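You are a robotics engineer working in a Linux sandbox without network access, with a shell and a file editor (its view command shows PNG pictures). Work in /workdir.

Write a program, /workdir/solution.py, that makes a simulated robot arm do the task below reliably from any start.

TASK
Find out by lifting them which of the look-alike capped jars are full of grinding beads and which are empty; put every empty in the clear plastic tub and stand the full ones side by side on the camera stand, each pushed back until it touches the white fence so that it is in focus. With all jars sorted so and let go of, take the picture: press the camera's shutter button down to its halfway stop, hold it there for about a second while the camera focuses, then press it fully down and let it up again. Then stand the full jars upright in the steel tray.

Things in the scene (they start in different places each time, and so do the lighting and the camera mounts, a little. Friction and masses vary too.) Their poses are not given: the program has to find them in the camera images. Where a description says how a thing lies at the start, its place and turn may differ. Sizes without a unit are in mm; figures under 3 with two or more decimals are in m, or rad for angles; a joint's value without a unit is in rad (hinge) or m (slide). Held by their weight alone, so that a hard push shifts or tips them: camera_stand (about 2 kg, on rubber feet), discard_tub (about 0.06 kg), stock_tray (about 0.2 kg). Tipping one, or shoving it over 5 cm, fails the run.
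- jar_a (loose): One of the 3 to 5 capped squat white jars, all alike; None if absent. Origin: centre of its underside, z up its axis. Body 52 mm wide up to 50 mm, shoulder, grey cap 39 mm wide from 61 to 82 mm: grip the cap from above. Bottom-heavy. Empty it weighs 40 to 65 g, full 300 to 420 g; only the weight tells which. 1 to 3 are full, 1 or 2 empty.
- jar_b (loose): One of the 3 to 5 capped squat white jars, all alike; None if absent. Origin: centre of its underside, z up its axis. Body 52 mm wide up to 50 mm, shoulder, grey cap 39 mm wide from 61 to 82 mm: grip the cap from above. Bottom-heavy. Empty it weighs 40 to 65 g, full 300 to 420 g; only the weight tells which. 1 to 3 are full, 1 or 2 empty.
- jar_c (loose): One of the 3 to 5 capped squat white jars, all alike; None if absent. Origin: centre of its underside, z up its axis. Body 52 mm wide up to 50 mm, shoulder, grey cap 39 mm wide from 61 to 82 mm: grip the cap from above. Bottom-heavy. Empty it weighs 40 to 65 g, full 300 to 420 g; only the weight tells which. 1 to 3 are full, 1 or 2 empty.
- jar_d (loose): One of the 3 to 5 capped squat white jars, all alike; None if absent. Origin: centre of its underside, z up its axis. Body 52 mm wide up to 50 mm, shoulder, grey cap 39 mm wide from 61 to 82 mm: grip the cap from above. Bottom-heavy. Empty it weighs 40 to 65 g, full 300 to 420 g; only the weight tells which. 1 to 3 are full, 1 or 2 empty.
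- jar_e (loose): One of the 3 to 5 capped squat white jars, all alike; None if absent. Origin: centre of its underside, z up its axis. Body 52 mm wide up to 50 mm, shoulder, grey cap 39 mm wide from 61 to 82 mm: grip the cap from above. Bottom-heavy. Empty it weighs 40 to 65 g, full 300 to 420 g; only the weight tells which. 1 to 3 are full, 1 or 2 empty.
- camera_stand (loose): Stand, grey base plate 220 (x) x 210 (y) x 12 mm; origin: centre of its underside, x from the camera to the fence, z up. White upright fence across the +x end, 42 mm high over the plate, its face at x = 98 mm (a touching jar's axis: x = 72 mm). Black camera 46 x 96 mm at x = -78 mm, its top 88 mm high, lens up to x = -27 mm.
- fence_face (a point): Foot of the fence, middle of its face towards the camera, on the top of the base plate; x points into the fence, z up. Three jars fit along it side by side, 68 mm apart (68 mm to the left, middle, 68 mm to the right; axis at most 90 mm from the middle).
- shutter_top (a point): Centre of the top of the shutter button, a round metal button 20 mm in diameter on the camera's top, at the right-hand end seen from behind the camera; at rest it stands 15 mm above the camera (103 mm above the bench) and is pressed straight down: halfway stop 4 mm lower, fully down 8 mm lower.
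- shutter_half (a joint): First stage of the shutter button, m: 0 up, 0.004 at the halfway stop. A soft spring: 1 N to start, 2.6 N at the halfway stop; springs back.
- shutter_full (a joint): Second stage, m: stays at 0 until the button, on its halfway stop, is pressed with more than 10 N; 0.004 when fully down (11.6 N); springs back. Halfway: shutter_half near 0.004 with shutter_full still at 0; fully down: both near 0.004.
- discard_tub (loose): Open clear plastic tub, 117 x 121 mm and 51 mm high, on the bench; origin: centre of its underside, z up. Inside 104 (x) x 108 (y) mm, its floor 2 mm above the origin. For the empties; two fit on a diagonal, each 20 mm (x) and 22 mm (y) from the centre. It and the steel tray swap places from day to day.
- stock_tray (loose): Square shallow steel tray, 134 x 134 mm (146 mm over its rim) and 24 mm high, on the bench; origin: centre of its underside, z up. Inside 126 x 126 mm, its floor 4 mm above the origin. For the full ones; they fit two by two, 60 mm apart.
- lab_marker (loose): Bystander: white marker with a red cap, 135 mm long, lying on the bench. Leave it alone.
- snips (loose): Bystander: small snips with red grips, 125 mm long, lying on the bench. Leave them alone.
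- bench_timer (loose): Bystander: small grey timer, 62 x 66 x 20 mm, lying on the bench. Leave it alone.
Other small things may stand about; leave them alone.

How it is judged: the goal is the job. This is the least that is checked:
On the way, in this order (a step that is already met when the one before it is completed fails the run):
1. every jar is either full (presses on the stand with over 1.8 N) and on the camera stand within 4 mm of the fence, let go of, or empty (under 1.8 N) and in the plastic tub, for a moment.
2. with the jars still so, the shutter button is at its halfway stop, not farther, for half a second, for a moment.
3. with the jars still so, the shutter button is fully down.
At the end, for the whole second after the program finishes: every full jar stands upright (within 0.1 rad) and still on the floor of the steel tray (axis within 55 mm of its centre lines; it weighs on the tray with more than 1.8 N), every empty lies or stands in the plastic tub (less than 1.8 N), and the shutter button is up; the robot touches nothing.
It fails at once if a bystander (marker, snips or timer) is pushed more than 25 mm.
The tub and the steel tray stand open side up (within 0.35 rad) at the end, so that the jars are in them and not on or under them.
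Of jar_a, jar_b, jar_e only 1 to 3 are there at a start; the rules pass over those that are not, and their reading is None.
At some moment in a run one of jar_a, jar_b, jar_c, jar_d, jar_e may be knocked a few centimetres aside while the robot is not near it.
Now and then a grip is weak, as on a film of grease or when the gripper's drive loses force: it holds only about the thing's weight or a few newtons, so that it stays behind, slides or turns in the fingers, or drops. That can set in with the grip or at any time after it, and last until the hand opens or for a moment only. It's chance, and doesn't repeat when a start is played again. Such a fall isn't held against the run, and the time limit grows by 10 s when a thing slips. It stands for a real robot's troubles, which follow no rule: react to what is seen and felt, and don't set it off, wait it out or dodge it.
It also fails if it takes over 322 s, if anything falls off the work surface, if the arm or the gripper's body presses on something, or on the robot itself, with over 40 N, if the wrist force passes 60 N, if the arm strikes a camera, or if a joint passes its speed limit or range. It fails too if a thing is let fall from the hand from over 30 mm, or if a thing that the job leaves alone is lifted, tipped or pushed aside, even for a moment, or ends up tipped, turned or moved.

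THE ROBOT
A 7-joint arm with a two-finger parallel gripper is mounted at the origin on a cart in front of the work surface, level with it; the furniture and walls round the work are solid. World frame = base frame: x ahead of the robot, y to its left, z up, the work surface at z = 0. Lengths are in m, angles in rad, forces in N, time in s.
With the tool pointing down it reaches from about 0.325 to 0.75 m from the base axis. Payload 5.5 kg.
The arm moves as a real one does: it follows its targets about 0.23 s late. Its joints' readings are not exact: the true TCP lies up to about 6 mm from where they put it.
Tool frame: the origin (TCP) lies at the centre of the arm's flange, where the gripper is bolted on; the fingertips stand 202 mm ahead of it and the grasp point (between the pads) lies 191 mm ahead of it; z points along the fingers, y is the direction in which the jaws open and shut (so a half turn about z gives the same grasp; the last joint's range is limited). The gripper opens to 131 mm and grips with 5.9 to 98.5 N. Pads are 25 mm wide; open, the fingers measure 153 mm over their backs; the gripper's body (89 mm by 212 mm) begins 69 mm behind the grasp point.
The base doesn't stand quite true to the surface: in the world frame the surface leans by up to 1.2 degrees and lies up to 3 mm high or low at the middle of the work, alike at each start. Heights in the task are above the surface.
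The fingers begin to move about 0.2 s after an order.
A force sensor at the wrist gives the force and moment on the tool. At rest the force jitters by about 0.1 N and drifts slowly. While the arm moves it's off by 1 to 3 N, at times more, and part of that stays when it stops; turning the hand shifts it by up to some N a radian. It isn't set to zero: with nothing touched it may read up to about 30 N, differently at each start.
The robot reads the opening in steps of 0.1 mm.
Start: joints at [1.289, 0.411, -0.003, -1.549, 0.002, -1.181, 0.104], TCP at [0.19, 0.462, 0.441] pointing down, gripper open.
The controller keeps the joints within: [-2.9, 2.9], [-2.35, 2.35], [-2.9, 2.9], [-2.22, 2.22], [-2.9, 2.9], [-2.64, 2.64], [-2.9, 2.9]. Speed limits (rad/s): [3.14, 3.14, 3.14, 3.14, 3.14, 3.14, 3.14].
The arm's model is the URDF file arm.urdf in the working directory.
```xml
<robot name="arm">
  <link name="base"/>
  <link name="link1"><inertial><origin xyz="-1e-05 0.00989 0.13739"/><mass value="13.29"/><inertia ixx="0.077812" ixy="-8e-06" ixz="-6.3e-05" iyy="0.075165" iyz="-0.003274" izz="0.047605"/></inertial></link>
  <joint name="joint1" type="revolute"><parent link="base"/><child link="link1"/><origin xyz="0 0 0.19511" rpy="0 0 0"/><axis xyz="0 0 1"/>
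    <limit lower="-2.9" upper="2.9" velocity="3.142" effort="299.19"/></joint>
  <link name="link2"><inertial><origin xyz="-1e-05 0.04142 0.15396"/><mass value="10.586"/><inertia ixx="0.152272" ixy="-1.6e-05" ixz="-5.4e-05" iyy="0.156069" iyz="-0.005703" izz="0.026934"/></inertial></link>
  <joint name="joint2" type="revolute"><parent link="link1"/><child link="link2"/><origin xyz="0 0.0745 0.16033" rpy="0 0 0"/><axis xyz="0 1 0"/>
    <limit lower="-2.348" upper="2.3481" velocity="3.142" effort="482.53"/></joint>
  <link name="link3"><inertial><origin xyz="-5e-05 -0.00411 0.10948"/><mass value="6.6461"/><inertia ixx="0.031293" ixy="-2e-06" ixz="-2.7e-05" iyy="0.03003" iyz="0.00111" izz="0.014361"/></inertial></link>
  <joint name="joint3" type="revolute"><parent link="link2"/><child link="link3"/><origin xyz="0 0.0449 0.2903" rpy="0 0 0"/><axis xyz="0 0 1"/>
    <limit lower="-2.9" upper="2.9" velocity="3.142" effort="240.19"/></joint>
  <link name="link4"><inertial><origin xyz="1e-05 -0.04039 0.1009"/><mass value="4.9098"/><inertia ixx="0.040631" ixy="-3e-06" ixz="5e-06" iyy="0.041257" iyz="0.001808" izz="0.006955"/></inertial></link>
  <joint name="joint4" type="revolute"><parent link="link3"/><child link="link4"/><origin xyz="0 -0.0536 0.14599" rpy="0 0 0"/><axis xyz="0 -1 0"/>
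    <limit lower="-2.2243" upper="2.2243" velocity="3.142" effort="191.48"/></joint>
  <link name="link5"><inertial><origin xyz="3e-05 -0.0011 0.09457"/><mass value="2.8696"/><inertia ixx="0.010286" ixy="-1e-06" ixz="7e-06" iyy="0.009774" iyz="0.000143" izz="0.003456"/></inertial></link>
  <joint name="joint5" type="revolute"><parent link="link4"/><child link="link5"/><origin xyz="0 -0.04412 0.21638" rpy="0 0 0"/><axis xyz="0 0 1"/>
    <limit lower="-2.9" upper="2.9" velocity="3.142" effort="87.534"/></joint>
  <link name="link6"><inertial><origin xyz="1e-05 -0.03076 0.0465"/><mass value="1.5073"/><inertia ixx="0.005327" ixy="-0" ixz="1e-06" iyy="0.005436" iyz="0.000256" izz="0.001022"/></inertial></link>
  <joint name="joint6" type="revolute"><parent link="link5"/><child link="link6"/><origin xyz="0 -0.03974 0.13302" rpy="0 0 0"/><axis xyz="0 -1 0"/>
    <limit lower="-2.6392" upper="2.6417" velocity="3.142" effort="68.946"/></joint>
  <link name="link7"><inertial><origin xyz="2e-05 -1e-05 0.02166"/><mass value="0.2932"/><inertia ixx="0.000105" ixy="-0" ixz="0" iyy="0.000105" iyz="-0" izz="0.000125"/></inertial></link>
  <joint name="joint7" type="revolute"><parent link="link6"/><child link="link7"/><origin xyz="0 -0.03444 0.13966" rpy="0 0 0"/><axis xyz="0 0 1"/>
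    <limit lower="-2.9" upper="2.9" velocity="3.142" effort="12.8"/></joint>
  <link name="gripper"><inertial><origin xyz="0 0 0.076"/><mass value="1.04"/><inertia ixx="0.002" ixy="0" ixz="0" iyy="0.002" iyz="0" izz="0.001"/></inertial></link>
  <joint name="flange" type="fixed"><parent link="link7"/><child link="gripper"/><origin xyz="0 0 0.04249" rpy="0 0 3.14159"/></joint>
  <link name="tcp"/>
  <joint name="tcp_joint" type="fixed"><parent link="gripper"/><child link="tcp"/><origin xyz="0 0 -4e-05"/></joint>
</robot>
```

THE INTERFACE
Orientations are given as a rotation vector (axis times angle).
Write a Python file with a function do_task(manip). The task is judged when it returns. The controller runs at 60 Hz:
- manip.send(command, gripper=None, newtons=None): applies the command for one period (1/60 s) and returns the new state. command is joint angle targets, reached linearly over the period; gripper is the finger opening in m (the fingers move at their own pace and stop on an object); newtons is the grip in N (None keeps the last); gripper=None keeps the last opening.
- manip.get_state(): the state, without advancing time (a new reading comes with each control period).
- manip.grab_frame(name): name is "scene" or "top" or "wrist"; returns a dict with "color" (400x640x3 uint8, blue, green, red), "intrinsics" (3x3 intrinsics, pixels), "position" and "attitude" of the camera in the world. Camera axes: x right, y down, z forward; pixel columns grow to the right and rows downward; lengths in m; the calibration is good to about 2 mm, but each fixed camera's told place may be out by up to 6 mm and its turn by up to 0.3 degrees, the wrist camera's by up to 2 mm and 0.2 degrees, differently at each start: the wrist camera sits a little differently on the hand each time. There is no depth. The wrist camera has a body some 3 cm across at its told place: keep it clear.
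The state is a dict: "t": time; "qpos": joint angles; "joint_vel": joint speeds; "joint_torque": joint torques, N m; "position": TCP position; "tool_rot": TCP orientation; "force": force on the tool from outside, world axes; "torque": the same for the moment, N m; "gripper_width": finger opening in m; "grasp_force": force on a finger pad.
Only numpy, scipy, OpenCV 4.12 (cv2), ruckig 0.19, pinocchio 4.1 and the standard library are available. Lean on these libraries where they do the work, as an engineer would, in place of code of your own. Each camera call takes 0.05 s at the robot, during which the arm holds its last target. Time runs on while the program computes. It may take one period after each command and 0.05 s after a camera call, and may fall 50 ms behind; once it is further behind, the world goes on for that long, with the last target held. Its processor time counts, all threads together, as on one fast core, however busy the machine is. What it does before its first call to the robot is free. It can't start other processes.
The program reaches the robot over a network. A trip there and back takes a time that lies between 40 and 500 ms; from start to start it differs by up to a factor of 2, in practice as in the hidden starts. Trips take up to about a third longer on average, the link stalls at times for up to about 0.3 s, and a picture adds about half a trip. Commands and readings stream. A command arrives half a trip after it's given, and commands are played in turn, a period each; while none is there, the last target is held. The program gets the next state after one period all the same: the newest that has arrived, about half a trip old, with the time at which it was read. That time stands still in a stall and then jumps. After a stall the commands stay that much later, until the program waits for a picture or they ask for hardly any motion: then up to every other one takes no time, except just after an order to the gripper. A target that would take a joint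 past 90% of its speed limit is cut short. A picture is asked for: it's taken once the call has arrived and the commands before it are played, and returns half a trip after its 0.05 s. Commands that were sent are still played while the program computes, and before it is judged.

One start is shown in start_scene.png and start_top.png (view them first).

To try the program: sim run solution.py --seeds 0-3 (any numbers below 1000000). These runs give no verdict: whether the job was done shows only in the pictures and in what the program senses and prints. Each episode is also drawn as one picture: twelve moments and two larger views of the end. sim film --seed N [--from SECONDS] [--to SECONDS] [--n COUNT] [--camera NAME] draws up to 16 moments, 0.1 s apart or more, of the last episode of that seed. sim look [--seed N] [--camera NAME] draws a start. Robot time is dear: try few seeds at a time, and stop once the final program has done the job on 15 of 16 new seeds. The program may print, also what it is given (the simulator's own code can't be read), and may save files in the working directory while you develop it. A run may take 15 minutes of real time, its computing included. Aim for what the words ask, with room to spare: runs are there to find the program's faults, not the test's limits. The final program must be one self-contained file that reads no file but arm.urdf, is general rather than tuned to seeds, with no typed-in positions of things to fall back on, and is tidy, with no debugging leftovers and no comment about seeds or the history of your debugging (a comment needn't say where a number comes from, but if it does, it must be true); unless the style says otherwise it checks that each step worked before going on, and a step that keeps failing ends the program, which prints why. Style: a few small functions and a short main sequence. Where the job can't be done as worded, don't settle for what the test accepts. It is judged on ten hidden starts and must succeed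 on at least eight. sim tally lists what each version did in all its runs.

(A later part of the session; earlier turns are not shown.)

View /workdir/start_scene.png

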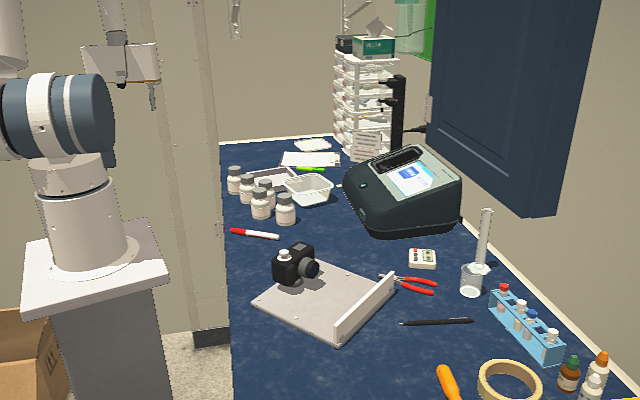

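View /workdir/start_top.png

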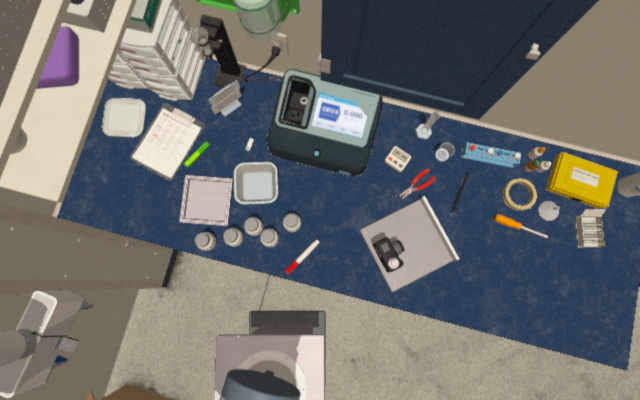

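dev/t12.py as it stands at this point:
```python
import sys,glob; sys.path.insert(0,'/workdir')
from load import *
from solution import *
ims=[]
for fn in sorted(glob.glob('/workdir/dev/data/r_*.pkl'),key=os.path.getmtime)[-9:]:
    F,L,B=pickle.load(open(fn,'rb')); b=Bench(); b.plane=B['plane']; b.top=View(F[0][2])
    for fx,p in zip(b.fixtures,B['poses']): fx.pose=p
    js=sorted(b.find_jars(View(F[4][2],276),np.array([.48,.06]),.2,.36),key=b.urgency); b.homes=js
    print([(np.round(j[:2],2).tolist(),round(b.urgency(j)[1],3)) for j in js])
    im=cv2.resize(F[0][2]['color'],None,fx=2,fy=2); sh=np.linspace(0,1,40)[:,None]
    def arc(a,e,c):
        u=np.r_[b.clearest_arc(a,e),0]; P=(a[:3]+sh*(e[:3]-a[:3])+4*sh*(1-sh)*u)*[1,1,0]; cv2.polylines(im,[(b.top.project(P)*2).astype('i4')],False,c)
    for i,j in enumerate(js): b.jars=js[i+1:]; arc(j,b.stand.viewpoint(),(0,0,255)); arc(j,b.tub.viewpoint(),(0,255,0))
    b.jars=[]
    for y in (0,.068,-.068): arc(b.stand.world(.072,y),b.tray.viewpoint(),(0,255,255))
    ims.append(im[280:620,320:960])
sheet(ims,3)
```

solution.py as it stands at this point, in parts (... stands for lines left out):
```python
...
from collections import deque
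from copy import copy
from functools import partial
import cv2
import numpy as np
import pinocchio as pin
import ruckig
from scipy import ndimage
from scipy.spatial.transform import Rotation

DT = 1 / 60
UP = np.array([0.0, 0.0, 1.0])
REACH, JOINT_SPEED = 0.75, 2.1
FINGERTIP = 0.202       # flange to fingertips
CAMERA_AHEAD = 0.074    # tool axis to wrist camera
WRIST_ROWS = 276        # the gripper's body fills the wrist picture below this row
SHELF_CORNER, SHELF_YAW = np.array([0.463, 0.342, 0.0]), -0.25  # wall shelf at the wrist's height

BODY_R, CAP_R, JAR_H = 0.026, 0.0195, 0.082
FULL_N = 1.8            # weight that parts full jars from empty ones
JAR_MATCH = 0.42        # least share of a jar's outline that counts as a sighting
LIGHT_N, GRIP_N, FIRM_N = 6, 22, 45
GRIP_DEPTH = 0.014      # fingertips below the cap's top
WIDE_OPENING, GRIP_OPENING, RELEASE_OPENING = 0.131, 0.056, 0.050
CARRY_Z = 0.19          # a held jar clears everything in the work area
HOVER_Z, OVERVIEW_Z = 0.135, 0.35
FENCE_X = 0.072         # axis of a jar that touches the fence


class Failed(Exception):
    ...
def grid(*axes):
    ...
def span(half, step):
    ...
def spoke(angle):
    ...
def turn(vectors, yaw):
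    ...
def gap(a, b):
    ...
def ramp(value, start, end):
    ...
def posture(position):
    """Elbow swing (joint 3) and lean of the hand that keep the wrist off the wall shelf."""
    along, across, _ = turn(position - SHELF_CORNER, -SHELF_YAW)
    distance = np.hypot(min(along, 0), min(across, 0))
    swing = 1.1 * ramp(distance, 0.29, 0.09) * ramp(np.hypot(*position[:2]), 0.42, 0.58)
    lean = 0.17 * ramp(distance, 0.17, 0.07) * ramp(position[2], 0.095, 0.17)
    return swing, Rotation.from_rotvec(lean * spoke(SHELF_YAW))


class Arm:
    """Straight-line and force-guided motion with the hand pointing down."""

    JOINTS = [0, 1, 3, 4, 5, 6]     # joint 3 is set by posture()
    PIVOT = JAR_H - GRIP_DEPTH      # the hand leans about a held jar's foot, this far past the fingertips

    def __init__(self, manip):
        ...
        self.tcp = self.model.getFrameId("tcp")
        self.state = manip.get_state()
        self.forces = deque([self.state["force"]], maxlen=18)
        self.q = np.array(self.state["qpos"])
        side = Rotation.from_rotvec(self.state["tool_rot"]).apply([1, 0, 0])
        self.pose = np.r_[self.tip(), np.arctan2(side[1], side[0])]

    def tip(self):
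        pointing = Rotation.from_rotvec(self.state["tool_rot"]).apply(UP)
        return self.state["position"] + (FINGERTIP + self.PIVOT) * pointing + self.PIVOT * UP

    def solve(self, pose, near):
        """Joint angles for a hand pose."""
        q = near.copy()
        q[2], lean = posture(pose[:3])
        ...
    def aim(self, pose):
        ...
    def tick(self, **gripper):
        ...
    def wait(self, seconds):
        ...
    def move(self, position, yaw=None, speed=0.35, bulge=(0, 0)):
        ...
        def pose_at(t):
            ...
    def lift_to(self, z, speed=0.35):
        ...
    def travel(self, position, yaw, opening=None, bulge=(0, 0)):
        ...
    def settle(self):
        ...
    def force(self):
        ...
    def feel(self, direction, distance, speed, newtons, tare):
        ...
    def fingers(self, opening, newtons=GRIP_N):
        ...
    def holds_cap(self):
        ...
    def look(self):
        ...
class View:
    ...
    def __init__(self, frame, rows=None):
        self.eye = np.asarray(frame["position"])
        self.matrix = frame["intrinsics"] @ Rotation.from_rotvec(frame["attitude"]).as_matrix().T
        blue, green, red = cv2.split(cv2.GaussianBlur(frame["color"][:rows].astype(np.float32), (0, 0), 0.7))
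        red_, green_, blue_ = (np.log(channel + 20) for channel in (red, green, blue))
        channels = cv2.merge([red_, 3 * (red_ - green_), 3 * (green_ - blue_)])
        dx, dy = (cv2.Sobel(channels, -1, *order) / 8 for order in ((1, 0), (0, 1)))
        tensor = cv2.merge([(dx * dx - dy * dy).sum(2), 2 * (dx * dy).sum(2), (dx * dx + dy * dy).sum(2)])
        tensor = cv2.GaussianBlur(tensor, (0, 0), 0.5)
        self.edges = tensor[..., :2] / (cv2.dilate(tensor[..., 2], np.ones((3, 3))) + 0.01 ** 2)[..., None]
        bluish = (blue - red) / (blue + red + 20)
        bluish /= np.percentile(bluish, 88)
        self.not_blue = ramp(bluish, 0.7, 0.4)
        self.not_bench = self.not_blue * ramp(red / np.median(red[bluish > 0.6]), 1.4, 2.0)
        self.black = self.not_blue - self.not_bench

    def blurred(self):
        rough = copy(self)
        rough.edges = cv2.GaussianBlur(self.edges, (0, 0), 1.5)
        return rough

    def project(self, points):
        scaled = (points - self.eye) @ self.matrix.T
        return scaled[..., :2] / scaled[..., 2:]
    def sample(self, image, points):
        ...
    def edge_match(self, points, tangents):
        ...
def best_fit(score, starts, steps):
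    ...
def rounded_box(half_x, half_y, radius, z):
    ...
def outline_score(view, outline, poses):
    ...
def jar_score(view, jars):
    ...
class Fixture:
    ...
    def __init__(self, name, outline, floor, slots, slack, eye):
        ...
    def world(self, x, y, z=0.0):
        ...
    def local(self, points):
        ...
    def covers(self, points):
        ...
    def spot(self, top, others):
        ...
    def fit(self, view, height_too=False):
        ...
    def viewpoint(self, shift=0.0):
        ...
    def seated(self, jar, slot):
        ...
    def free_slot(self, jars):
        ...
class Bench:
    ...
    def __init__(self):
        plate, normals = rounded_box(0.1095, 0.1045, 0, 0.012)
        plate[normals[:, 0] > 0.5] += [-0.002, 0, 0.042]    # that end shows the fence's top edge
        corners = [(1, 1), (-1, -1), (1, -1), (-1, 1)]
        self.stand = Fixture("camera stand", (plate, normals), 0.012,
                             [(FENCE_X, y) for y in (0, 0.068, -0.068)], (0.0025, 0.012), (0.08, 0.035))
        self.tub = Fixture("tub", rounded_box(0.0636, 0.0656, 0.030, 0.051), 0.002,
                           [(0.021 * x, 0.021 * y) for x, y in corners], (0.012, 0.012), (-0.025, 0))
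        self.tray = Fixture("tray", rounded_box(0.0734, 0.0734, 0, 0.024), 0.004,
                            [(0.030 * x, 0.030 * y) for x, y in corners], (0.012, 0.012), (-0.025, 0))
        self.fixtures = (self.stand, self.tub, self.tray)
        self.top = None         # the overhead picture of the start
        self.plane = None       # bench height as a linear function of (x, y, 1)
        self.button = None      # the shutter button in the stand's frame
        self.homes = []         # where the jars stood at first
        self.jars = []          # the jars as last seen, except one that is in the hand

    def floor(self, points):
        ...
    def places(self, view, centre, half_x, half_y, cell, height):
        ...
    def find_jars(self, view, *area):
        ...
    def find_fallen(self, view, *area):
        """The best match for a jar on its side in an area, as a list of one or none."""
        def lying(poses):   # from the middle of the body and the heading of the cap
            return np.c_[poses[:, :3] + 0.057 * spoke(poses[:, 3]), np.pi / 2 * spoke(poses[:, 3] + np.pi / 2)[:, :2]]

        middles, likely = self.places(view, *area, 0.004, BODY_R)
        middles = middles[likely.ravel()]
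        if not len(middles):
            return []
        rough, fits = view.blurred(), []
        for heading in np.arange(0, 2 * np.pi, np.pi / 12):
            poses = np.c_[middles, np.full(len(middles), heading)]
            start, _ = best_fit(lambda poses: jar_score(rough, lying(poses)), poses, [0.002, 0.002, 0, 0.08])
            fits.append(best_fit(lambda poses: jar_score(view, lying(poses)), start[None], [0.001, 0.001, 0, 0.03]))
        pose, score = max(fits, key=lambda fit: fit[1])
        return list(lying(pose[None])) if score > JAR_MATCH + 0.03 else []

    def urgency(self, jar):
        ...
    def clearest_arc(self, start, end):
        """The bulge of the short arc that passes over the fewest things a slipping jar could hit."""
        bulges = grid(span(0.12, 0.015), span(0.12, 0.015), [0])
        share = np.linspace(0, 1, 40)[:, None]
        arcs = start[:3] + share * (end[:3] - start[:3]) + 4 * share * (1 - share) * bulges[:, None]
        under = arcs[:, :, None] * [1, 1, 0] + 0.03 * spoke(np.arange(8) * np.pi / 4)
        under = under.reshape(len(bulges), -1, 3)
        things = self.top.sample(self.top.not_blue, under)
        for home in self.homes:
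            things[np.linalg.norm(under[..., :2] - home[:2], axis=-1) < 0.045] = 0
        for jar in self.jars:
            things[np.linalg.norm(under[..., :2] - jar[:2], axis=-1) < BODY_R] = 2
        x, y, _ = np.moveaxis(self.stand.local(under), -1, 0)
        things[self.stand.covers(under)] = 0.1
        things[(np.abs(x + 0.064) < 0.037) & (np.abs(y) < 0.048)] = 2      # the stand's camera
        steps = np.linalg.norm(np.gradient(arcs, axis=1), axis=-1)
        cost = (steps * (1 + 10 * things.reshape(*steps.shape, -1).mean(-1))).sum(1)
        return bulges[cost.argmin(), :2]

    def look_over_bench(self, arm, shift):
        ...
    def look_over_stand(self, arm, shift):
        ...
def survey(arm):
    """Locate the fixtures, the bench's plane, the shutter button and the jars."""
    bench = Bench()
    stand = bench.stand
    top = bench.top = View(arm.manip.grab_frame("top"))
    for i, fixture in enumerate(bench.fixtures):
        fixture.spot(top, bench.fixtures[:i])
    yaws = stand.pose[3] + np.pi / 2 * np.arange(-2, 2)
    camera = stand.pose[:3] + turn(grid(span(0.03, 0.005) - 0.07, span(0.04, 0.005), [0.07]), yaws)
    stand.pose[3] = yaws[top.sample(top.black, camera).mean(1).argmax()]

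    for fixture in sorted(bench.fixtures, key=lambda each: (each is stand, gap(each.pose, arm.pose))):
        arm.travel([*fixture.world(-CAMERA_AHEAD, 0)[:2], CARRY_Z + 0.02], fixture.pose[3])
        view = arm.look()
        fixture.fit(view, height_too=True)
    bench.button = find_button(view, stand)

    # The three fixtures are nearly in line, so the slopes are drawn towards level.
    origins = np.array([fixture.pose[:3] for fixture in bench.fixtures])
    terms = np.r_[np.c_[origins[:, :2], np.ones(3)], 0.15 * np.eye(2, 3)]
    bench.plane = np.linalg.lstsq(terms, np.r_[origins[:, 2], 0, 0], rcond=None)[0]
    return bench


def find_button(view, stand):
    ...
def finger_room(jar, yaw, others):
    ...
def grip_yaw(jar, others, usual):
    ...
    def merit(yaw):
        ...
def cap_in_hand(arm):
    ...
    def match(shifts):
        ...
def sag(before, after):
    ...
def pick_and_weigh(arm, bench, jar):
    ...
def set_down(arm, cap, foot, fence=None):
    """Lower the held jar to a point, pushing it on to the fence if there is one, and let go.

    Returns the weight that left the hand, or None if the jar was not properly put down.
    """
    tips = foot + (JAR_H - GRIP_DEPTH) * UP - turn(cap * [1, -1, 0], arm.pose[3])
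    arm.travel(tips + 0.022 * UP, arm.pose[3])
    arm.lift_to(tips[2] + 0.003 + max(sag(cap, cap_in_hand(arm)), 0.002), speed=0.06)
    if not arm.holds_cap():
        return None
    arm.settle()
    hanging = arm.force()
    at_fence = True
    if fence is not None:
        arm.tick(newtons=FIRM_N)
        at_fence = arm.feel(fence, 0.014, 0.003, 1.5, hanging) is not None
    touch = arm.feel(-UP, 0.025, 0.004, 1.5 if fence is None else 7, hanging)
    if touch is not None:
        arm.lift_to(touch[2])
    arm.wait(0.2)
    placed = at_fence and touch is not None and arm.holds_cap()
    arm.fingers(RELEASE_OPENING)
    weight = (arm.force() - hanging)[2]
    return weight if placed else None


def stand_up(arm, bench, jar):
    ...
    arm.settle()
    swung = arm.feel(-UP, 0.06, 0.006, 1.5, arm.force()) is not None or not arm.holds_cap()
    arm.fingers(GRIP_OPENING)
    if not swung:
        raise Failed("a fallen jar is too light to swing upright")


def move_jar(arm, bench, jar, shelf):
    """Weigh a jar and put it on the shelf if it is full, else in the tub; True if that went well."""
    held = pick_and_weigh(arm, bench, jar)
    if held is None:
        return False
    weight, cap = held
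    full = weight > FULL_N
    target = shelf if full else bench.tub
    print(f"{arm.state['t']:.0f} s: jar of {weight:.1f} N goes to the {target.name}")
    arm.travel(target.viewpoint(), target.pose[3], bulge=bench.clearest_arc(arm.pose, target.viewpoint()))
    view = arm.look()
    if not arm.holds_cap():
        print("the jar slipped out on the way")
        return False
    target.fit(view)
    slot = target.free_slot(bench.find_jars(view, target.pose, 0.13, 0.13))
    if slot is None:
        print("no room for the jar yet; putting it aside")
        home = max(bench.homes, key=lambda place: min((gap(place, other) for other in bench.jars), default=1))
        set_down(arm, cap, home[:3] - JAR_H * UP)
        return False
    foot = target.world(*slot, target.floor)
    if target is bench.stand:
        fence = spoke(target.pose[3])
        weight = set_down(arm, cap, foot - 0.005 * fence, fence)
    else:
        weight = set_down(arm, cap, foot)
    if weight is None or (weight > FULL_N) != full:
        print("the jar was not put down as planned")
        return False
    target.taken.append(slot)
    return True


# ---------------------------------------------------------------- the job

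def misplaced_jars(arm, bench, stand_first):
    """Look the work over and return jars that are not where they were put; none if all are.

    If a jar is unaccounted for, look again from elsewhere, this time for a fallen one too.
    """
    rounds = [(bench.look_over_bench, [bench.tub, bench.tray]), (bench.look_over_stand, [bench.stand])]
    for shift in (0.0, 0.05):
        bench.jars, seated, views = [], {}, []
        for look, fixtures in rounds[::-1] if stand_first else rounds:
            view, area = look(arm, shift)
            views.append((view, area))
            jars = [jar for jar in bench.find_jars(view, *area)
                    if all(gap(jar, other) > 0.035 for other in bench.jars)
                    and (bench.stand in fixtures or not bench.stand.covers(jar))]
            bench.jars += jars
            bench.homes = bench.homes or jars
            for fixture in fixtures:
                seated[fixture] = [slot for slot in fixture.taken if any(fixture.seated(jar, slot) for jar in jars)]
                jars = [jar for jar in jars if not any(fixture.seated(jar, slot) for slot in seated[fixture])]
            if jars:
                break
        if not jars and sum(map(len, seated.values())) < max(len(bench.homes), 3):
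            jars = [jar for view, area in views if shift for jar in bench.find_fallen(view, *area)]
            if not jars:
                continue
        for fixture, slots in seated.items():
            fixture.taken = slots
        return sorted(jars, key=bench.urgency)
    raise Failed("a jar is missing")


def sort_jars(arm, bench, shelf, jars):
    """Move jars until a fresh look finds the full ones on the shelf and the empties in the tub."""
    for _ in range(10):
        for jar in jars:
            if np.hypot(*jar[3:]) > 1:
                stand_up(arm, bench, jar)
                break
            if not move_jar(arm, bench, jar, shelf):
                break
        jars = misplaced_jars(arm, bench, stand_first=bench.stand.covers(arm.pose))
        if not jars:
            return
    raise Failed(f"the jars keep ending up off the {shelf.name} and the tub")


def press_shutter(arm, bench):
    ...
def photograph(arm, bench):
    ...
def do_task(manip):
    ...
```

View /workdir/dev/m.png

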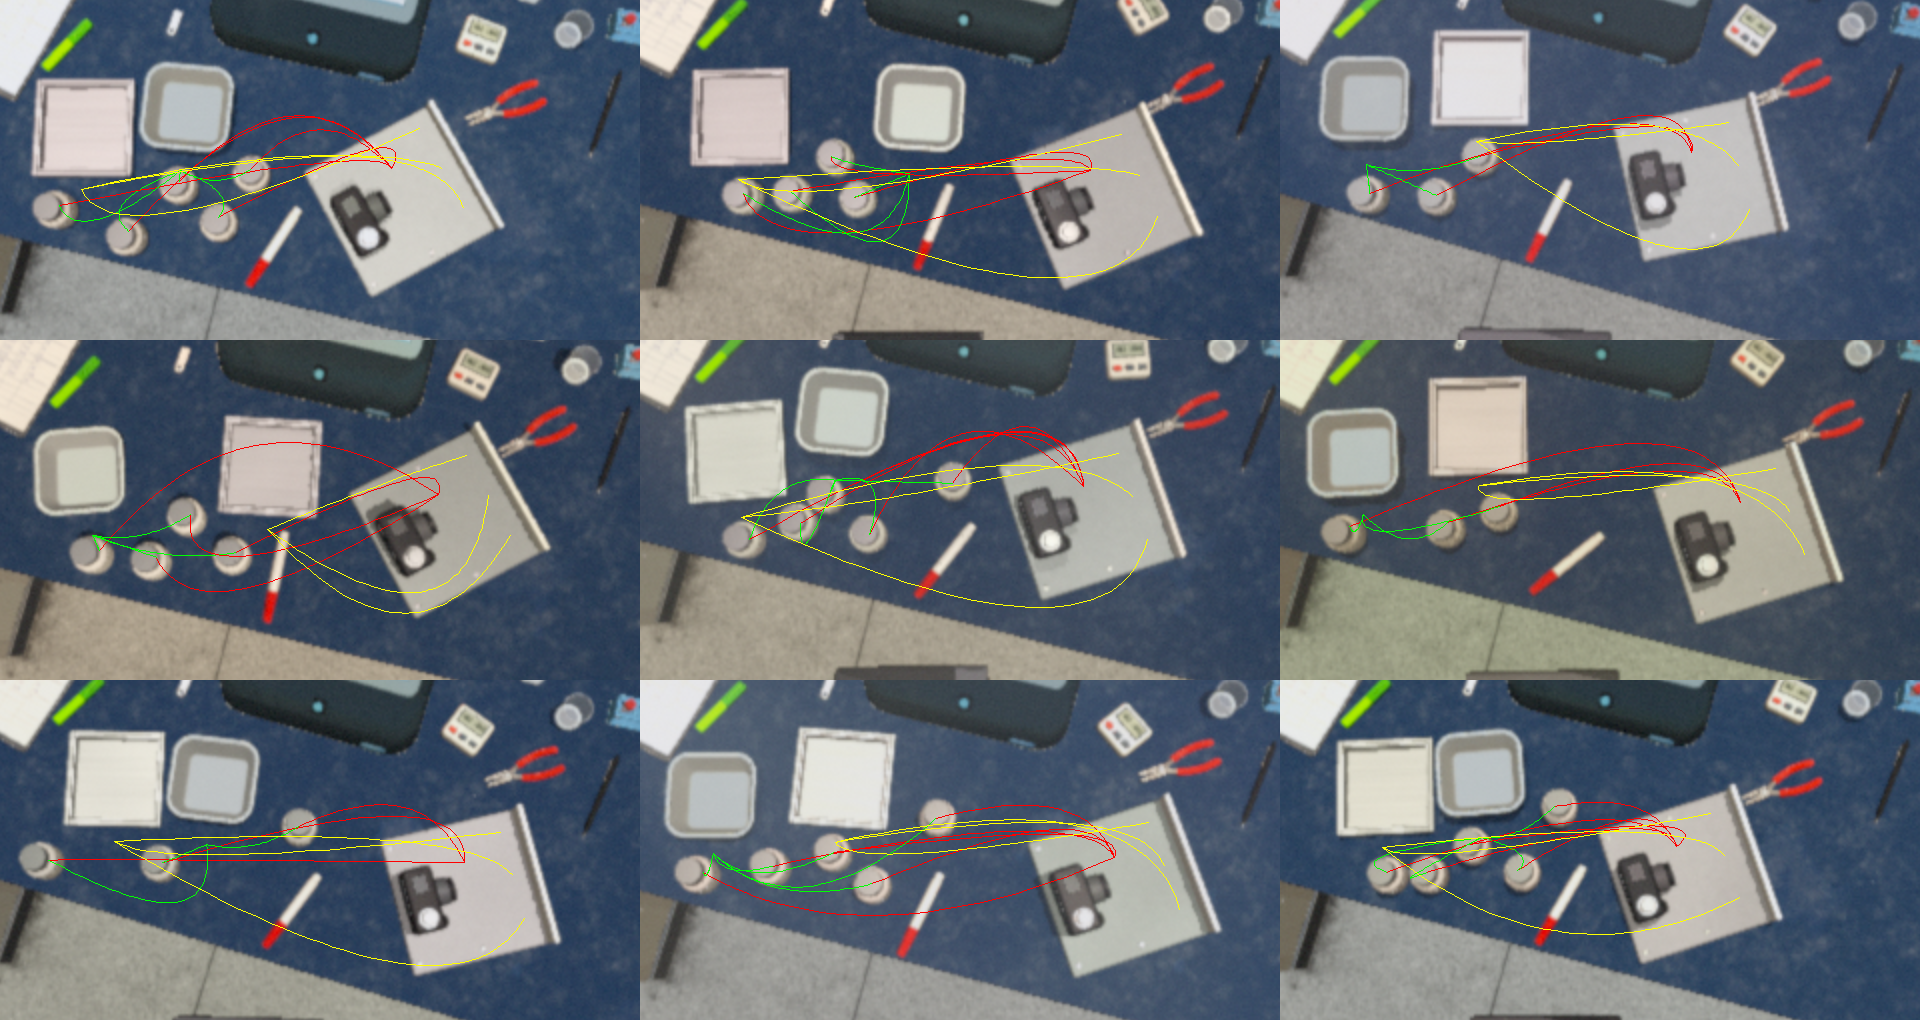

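```bash
cd /workdir; python3 - <<'E'
s=open('solution.py').read()
def rep(a,b,n=1):
    global s
    assert s.count(a)>=1,a
    s=s.replace(a,b)
def between(a,b,new):
    global s
    i=s.index(a); j=s.index(b,i); s=s[:i]+new+s[j:]
rep("        bulges = grid(span(0.12, 0.015), span(0.12, 0.015), [0])\n",
"""        heading = np.arctan2(end[1] - start[1], end[0] - start[0])
        bulges = gap(start, end) * turn(grid(span(0.2, 0.1), span(0.3, 0.025), [0]), heading)
""")
rep("""      # the stand's camera
""","""      # the stand's camera
        things[np.linalg.norm(under, axis=-1) < 0.36] = 10                  # too near the arm's base
""")
rep("corners = [(1, 1), (-1, -1), (1, -1), (-1, 1)]","corners = [(1, -1), (-1, 1), (-1, -1), (1, 1)]       # the one nearest the wall shelf last")
rep("""        middles = middles[likely.ravel()]
""","""        middles = middles[likely.ravel()]
        for jar in self.jars:
            middles = middles[gap(middles.T, jar) > 0.045]
""")
rep("""        def lying(poses):   # from the middle of the body and the heading of the cap
            return np.c_[poses[:, :3] + 0.057 * spoke(poses[:, 3]), np.pi / 2 * spoke(poses[:, 3] + np.pi / 2)[:, :2]]
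""","""        def lying(poses):   # from the middle of the body and the heading of the cap
            axis = spoke(poses[:, 3])
            return np.c_[poses[:, :3] + 0.057 * axis, np.pi / 2 * np.cross(UP, axis)[:, :2]]

        def match(picture, poses):
            return jar_score(picture, lying(poses))
""")
rep("lambda poses: jar_score(rough, lying(poses))","partial(match, rough)")
rep("lambda poses: jar_score(view, lying(poses))","partial(match, view)")
rep("""    arm.lift_to(tips[2] + 0.003 + max(sag(cap, cap_in_hand(arm)), 0.002), speed=0.06)
    if not arm.holds_cap():
        return None
""","""    slid = sag(cap, cap_in_hand(arm))
    if not arm.holds_cap():
        return None
    arm.lift_to(tips[2] + 0.003 + max(slid, 0.002), speed=0.06)
""")
between("def misplaced_jars","def sort_jars",'''def take_stock(bench, view, area, fixtures):
    """Note the jars in a view and which slots of its fixtures hold one; returns the other jars."""
    elsewhere = [fixture for fixture in bench.fixtures if fixture not in fixtures]
    jars = [jar for jar in bench.find_jars(view, *area)
            if all(gap(jar, other) > 0.035 for other in bench.jars)
            and not any(fixture.covers(jar) for fixture in elsewhere)]
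    bench.jars += jars
    bench.homes = bench.homes or jars
    filled = {}
    for fixture in fixtures:
        filled[fixture] = [slot for slot in fixture.taken if any(fixture.seated(jar, slot) for jar in jars)]
        jars = [jar for jar in jars if not any(fixture.seated(jar, slot) for slot in filled[fixture])]
    return jars, filled


def misplaced_jars(arm, bench, stand_first):
    """Look the work over and return jars that are not where they belong; none if all are.

    If a jar is unaccounted for, look again from elsewhere, this time for a fallen one too.
    """
    stops = [(bench.look_over_bench, [bench.tub, bench.tray]), (bench.look_over_stand, [bench.stand])]
    for shift in (0.0, 0.05):
        bench.jars, filled, views = [], {}, []
        for look, fixtures in stops[::-1] if stand_first else stops:
            views.append(look(arm, shift))
            strays, slots = take_stock(bench, *views[-1], fixtures)
            filled.update(slots)
            if strays:
                break
        all_seen = len(bench.jars) >= max(len(bench.homes), FEWEST_JARS)
        if shift and not (strays or all_seen):
            strays = [jar for view, area in views for jar in bench.find_fallen(view, *area)]
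        if strays or all_seen:
            for fixture, slots in filled.items():
                fixture.taken = slots
            return sorted(strays, key=bench.urgency)
    raise Failed("a jar is nowhere to be seen on the bench")


''')
rep('''which slots of its fixtures hold one; returns the other jars."""''','''return those not in a slot they were put in, and the slots still filled."""''')
rep('"""Note the jars in a view and return','"""Note the jars in a view; return')
rep("FULL_N = 1.8 ","FEWEST_JARS = 3\nFULL_N = 1.8 ")
rep("jar, shelf)","jar, depot)"); rep("on the shelf if","on the depot if"); rep("target = shelf","target = depot")
rep("bench, shelf, jars","bench, depot, jars"); rep("on the shelf and","on the depot and"); rep("{shelf.name}","{depot.name}")
rep('''    """Weigh a jar and put it on the depot if it is full, else in the tub; True if that went well."""''','''    """Weigh a jar and put it on the depot (stand or tray) if full, else in the tub; True if that went well."""''')
rep("Locate the fixtures, the bench's plane, the shutter button and the jars.","Locate the fixtures, the shutter button and the bench's plane.")
rep("REACH, JOINT_SPEED = 0.75, 2.1\n","REACH = 0.75\nJOINT_SPEED = 2.1       # moves are slowed to keep every joint below about this\n")
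rep("LIGHT_N, GRIP_N, FIRM_N = 6, 22, 45\n","LIGHT_N, GRIP_N, FIRM_N = 6, 22, 45     # grips: to let a jar swing, to carry it, to push with it\n")
rep('''    def tip(self):
''','''    def tip(self):
        """The measured counterpart of the pose's position."""
''')
rep('''    """Straight-line and force-guided motion''','''    """Cartesian and force-guided motion''')
rep('''    def blurred(self):
''','''    def blurred(self):
        """The same view with wider edges, for a coarse search."""
''')
rep('''        red_, green_, blue_ = (np.log(channel + 20) for channel in (red, green, blue))
        channels = cv2.merge([red_, 3 * (red_ - green_), 3 * (green_ - blue_)])
''','''        # Structure tensor of brightness and hue, scaled so that faint edges count as much as strong ones.
        log_r, log_g, log_b = (np.log(channel + 20) for channel in (red, green, blue))
        channels = cv2.merge([log_r, 3 * (log_r - log_g), 3 * (log_g - log_b)])
''')
rep('''        bluish = (blue - red)''','''        # The bench is dark and blue; what stands on it is not.
        bluish = (blue - red)''')
open('solution.py','w').write(s)
E
python3 dev/t12.py >/dev/null; awk 'length>115' solution.py; wc -l solution.py; sim run solution.py --seeds 100-103
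```

View /workdir/dev/m.png

```text
798 solution.py
seed 100: ran (213.43 s, 7.26 s of it while the program computed)
  peaks (forces smoothed over 0.04 s; joint_speed as a share of its limit): {'wrist_N': 19.16, 'joint_speed': 0.6}
  printed:
    16 s: jar of 3.8 N goes to the camera stand
    the grip did not hold; trying afresh
    48 s: jar of 0.3 N goes to the tub
    65 s: jar of 3.8 N goes to the camera stand
    85 s: jar of 0.9 N goes to the tub
    102 s: jar of 3.8 N goes to the camera stand
    134 s: shutter held with 6.4 N, fully pressed: True
    the grip did not hold; trying afresh
    160 s: jar of 3.6 N goes to the tray
    178 s: jar of 3.7 N goes to the tray
    196 s: jar of 4.0 N goes to the tray
    212 s: done; 3 full in the tray, 2 empty in the tub
seed 101: ran (214.82 s, 7.55 s of it while the program computed)
  peaks (forces smoothed over 0.04 s; joint_speed as a share of its limit): {'wrist_N': 21.44, 'joint_speed': 0.61}
  printed:
    17 s: jar of 3.5 N goes to the camera stand
    37 s: jar of 0.8 N goes to the tub
    the jars are not as last seen; looking again
    the grip did not hold; trying afresh
    70 s: jar of 3.5 N goes to the camera stand
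    90 s: jar of 4.6 N goes to the camera stand
    123 s: shutter held with 6.8 N, fully pressed: True
    136 s: jar of 4.6 N goes to the tray
    the grip did not hold; trying afresh
    the grip did not hold; trying afresh
    178 s: jar of 3.7 N goes to the tray
    197 s: jar of 3.7 N goes to the tray
    213 s: done; 3 full in the tray, 1 empty in the tub
seed 102: ran (198.88 s, 7.42 s of it while the program computed)
  peaks (forces smoothed over 0.04 s; joint_speed as a share of its limit): {'wrist_N': 21.04, 'joint_speed': 0.61}
  printed:
    17 s: jar of 0.9 N goes to the tub
    the jars are not as last seen; looking again
    the grip did not hold; trying afresh
    54 s: jar of 0.7 N goes to the tub
    the grip did not hold; trying afresh
    82 s: jar of 3.9 N goes to the camera stand
    the grip did not hold; trying afresh
    114 s: jar of 4.0 N goes to the camera stand
    146 s: shutter held with 6.4 N, fully pressed: True
    160 s: jar of 3.7 N goes to the tray
    180 s: jar of 3.8 N goes to the tray
    197 s: done; 2 full in the tray, 2 empty in the tub
seed 103: ran (141.16 s, 5.89 s of it while the program computed)
  peaks (forces smoothed over 0.04 s; joint_speed as a share of its limit): {'wrist_N': 19.72, 'joint_speed': 0.62}
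  printed:
    17 s: jar of 2.9 N goes to the camera stand
    38 s: jar of 3.0 N goes to the camera stand
    the jars are not as last seen; looking again
    63 s: jar of 0.5 N goes to the tub
    93 s: shutter held with 6.5 N, fully pressed: True
    106 s: jar of 2.9 N goes to the tray
    124 s: jar of 3.2 N goes to the tray
    140 s: done; 2 full in the tray, 1 empty in the tub
seed 100 drawn, picture: /workdir/pics/film_35_100.png
seed 101 drawn, picture: /workdir/pics/film_35_101.png
seed 102 drawn, picture: /workdir/pics/film_35_102.png
seed 103 drawn, picture: /workdir/pics/film_35_103.png
4 run
```

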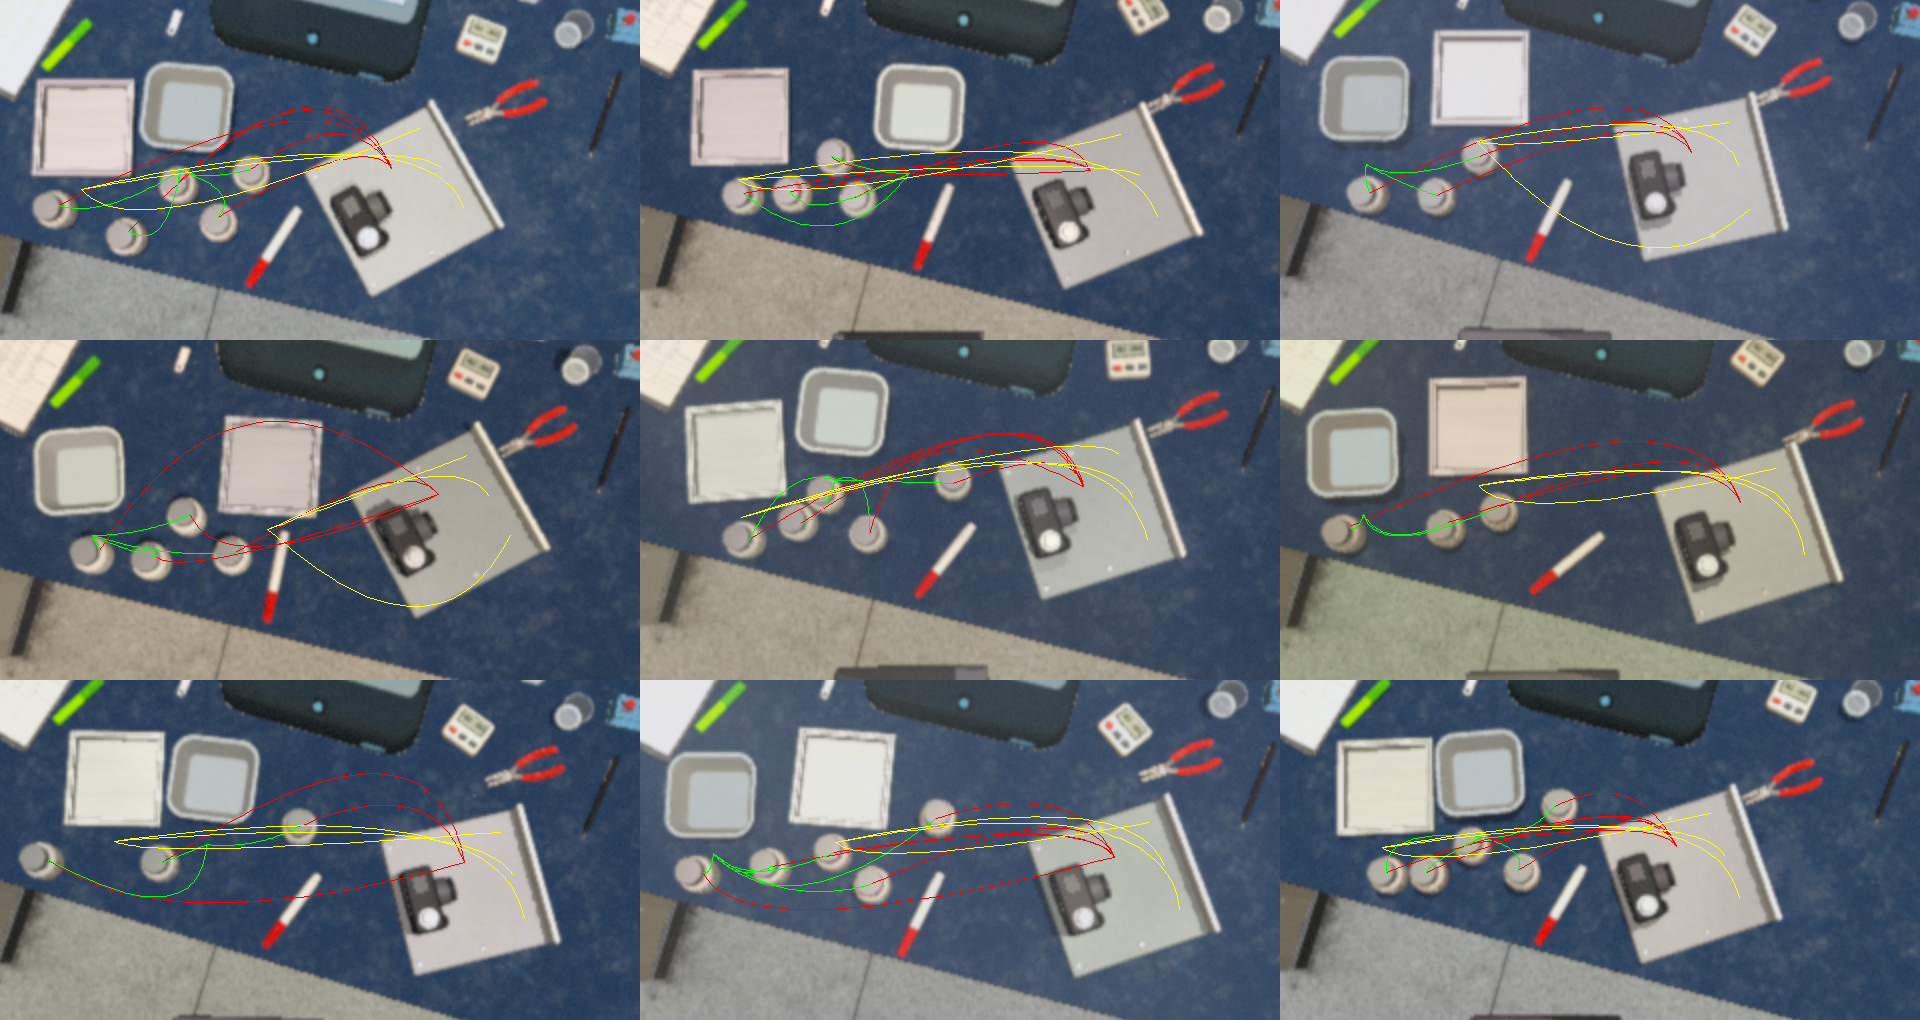

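```bash
cd /workdir && md5sum solution.py && ls -t pics | head -8 && python3 -c "
import cv2,numpy as np
ims=[cv2.imread(f'pics/film_35_{s}.png') for s in range(100,104)]
print([i.shape for i in ims])
m=np.vstack([i[675:] for i in ims]); cv2.imwrite('dev/m.png',m); print(m.shape)"
```

View /workdir/dev/m.png

```text
e8137be58c7d69a82d95f393fa5a6459  solution.py
film_35_103.png
film_35_102.png
film_35_101.png
film_35_100.png
part_2_17.png
part_1_17.png
film_31_17.png
film_31_16.png
[(1125, 1200, 3), (1125, 1200, 3), (1125, 1200, 3), (1125, 1200, 3)]
(1800, 1200, 3)
```

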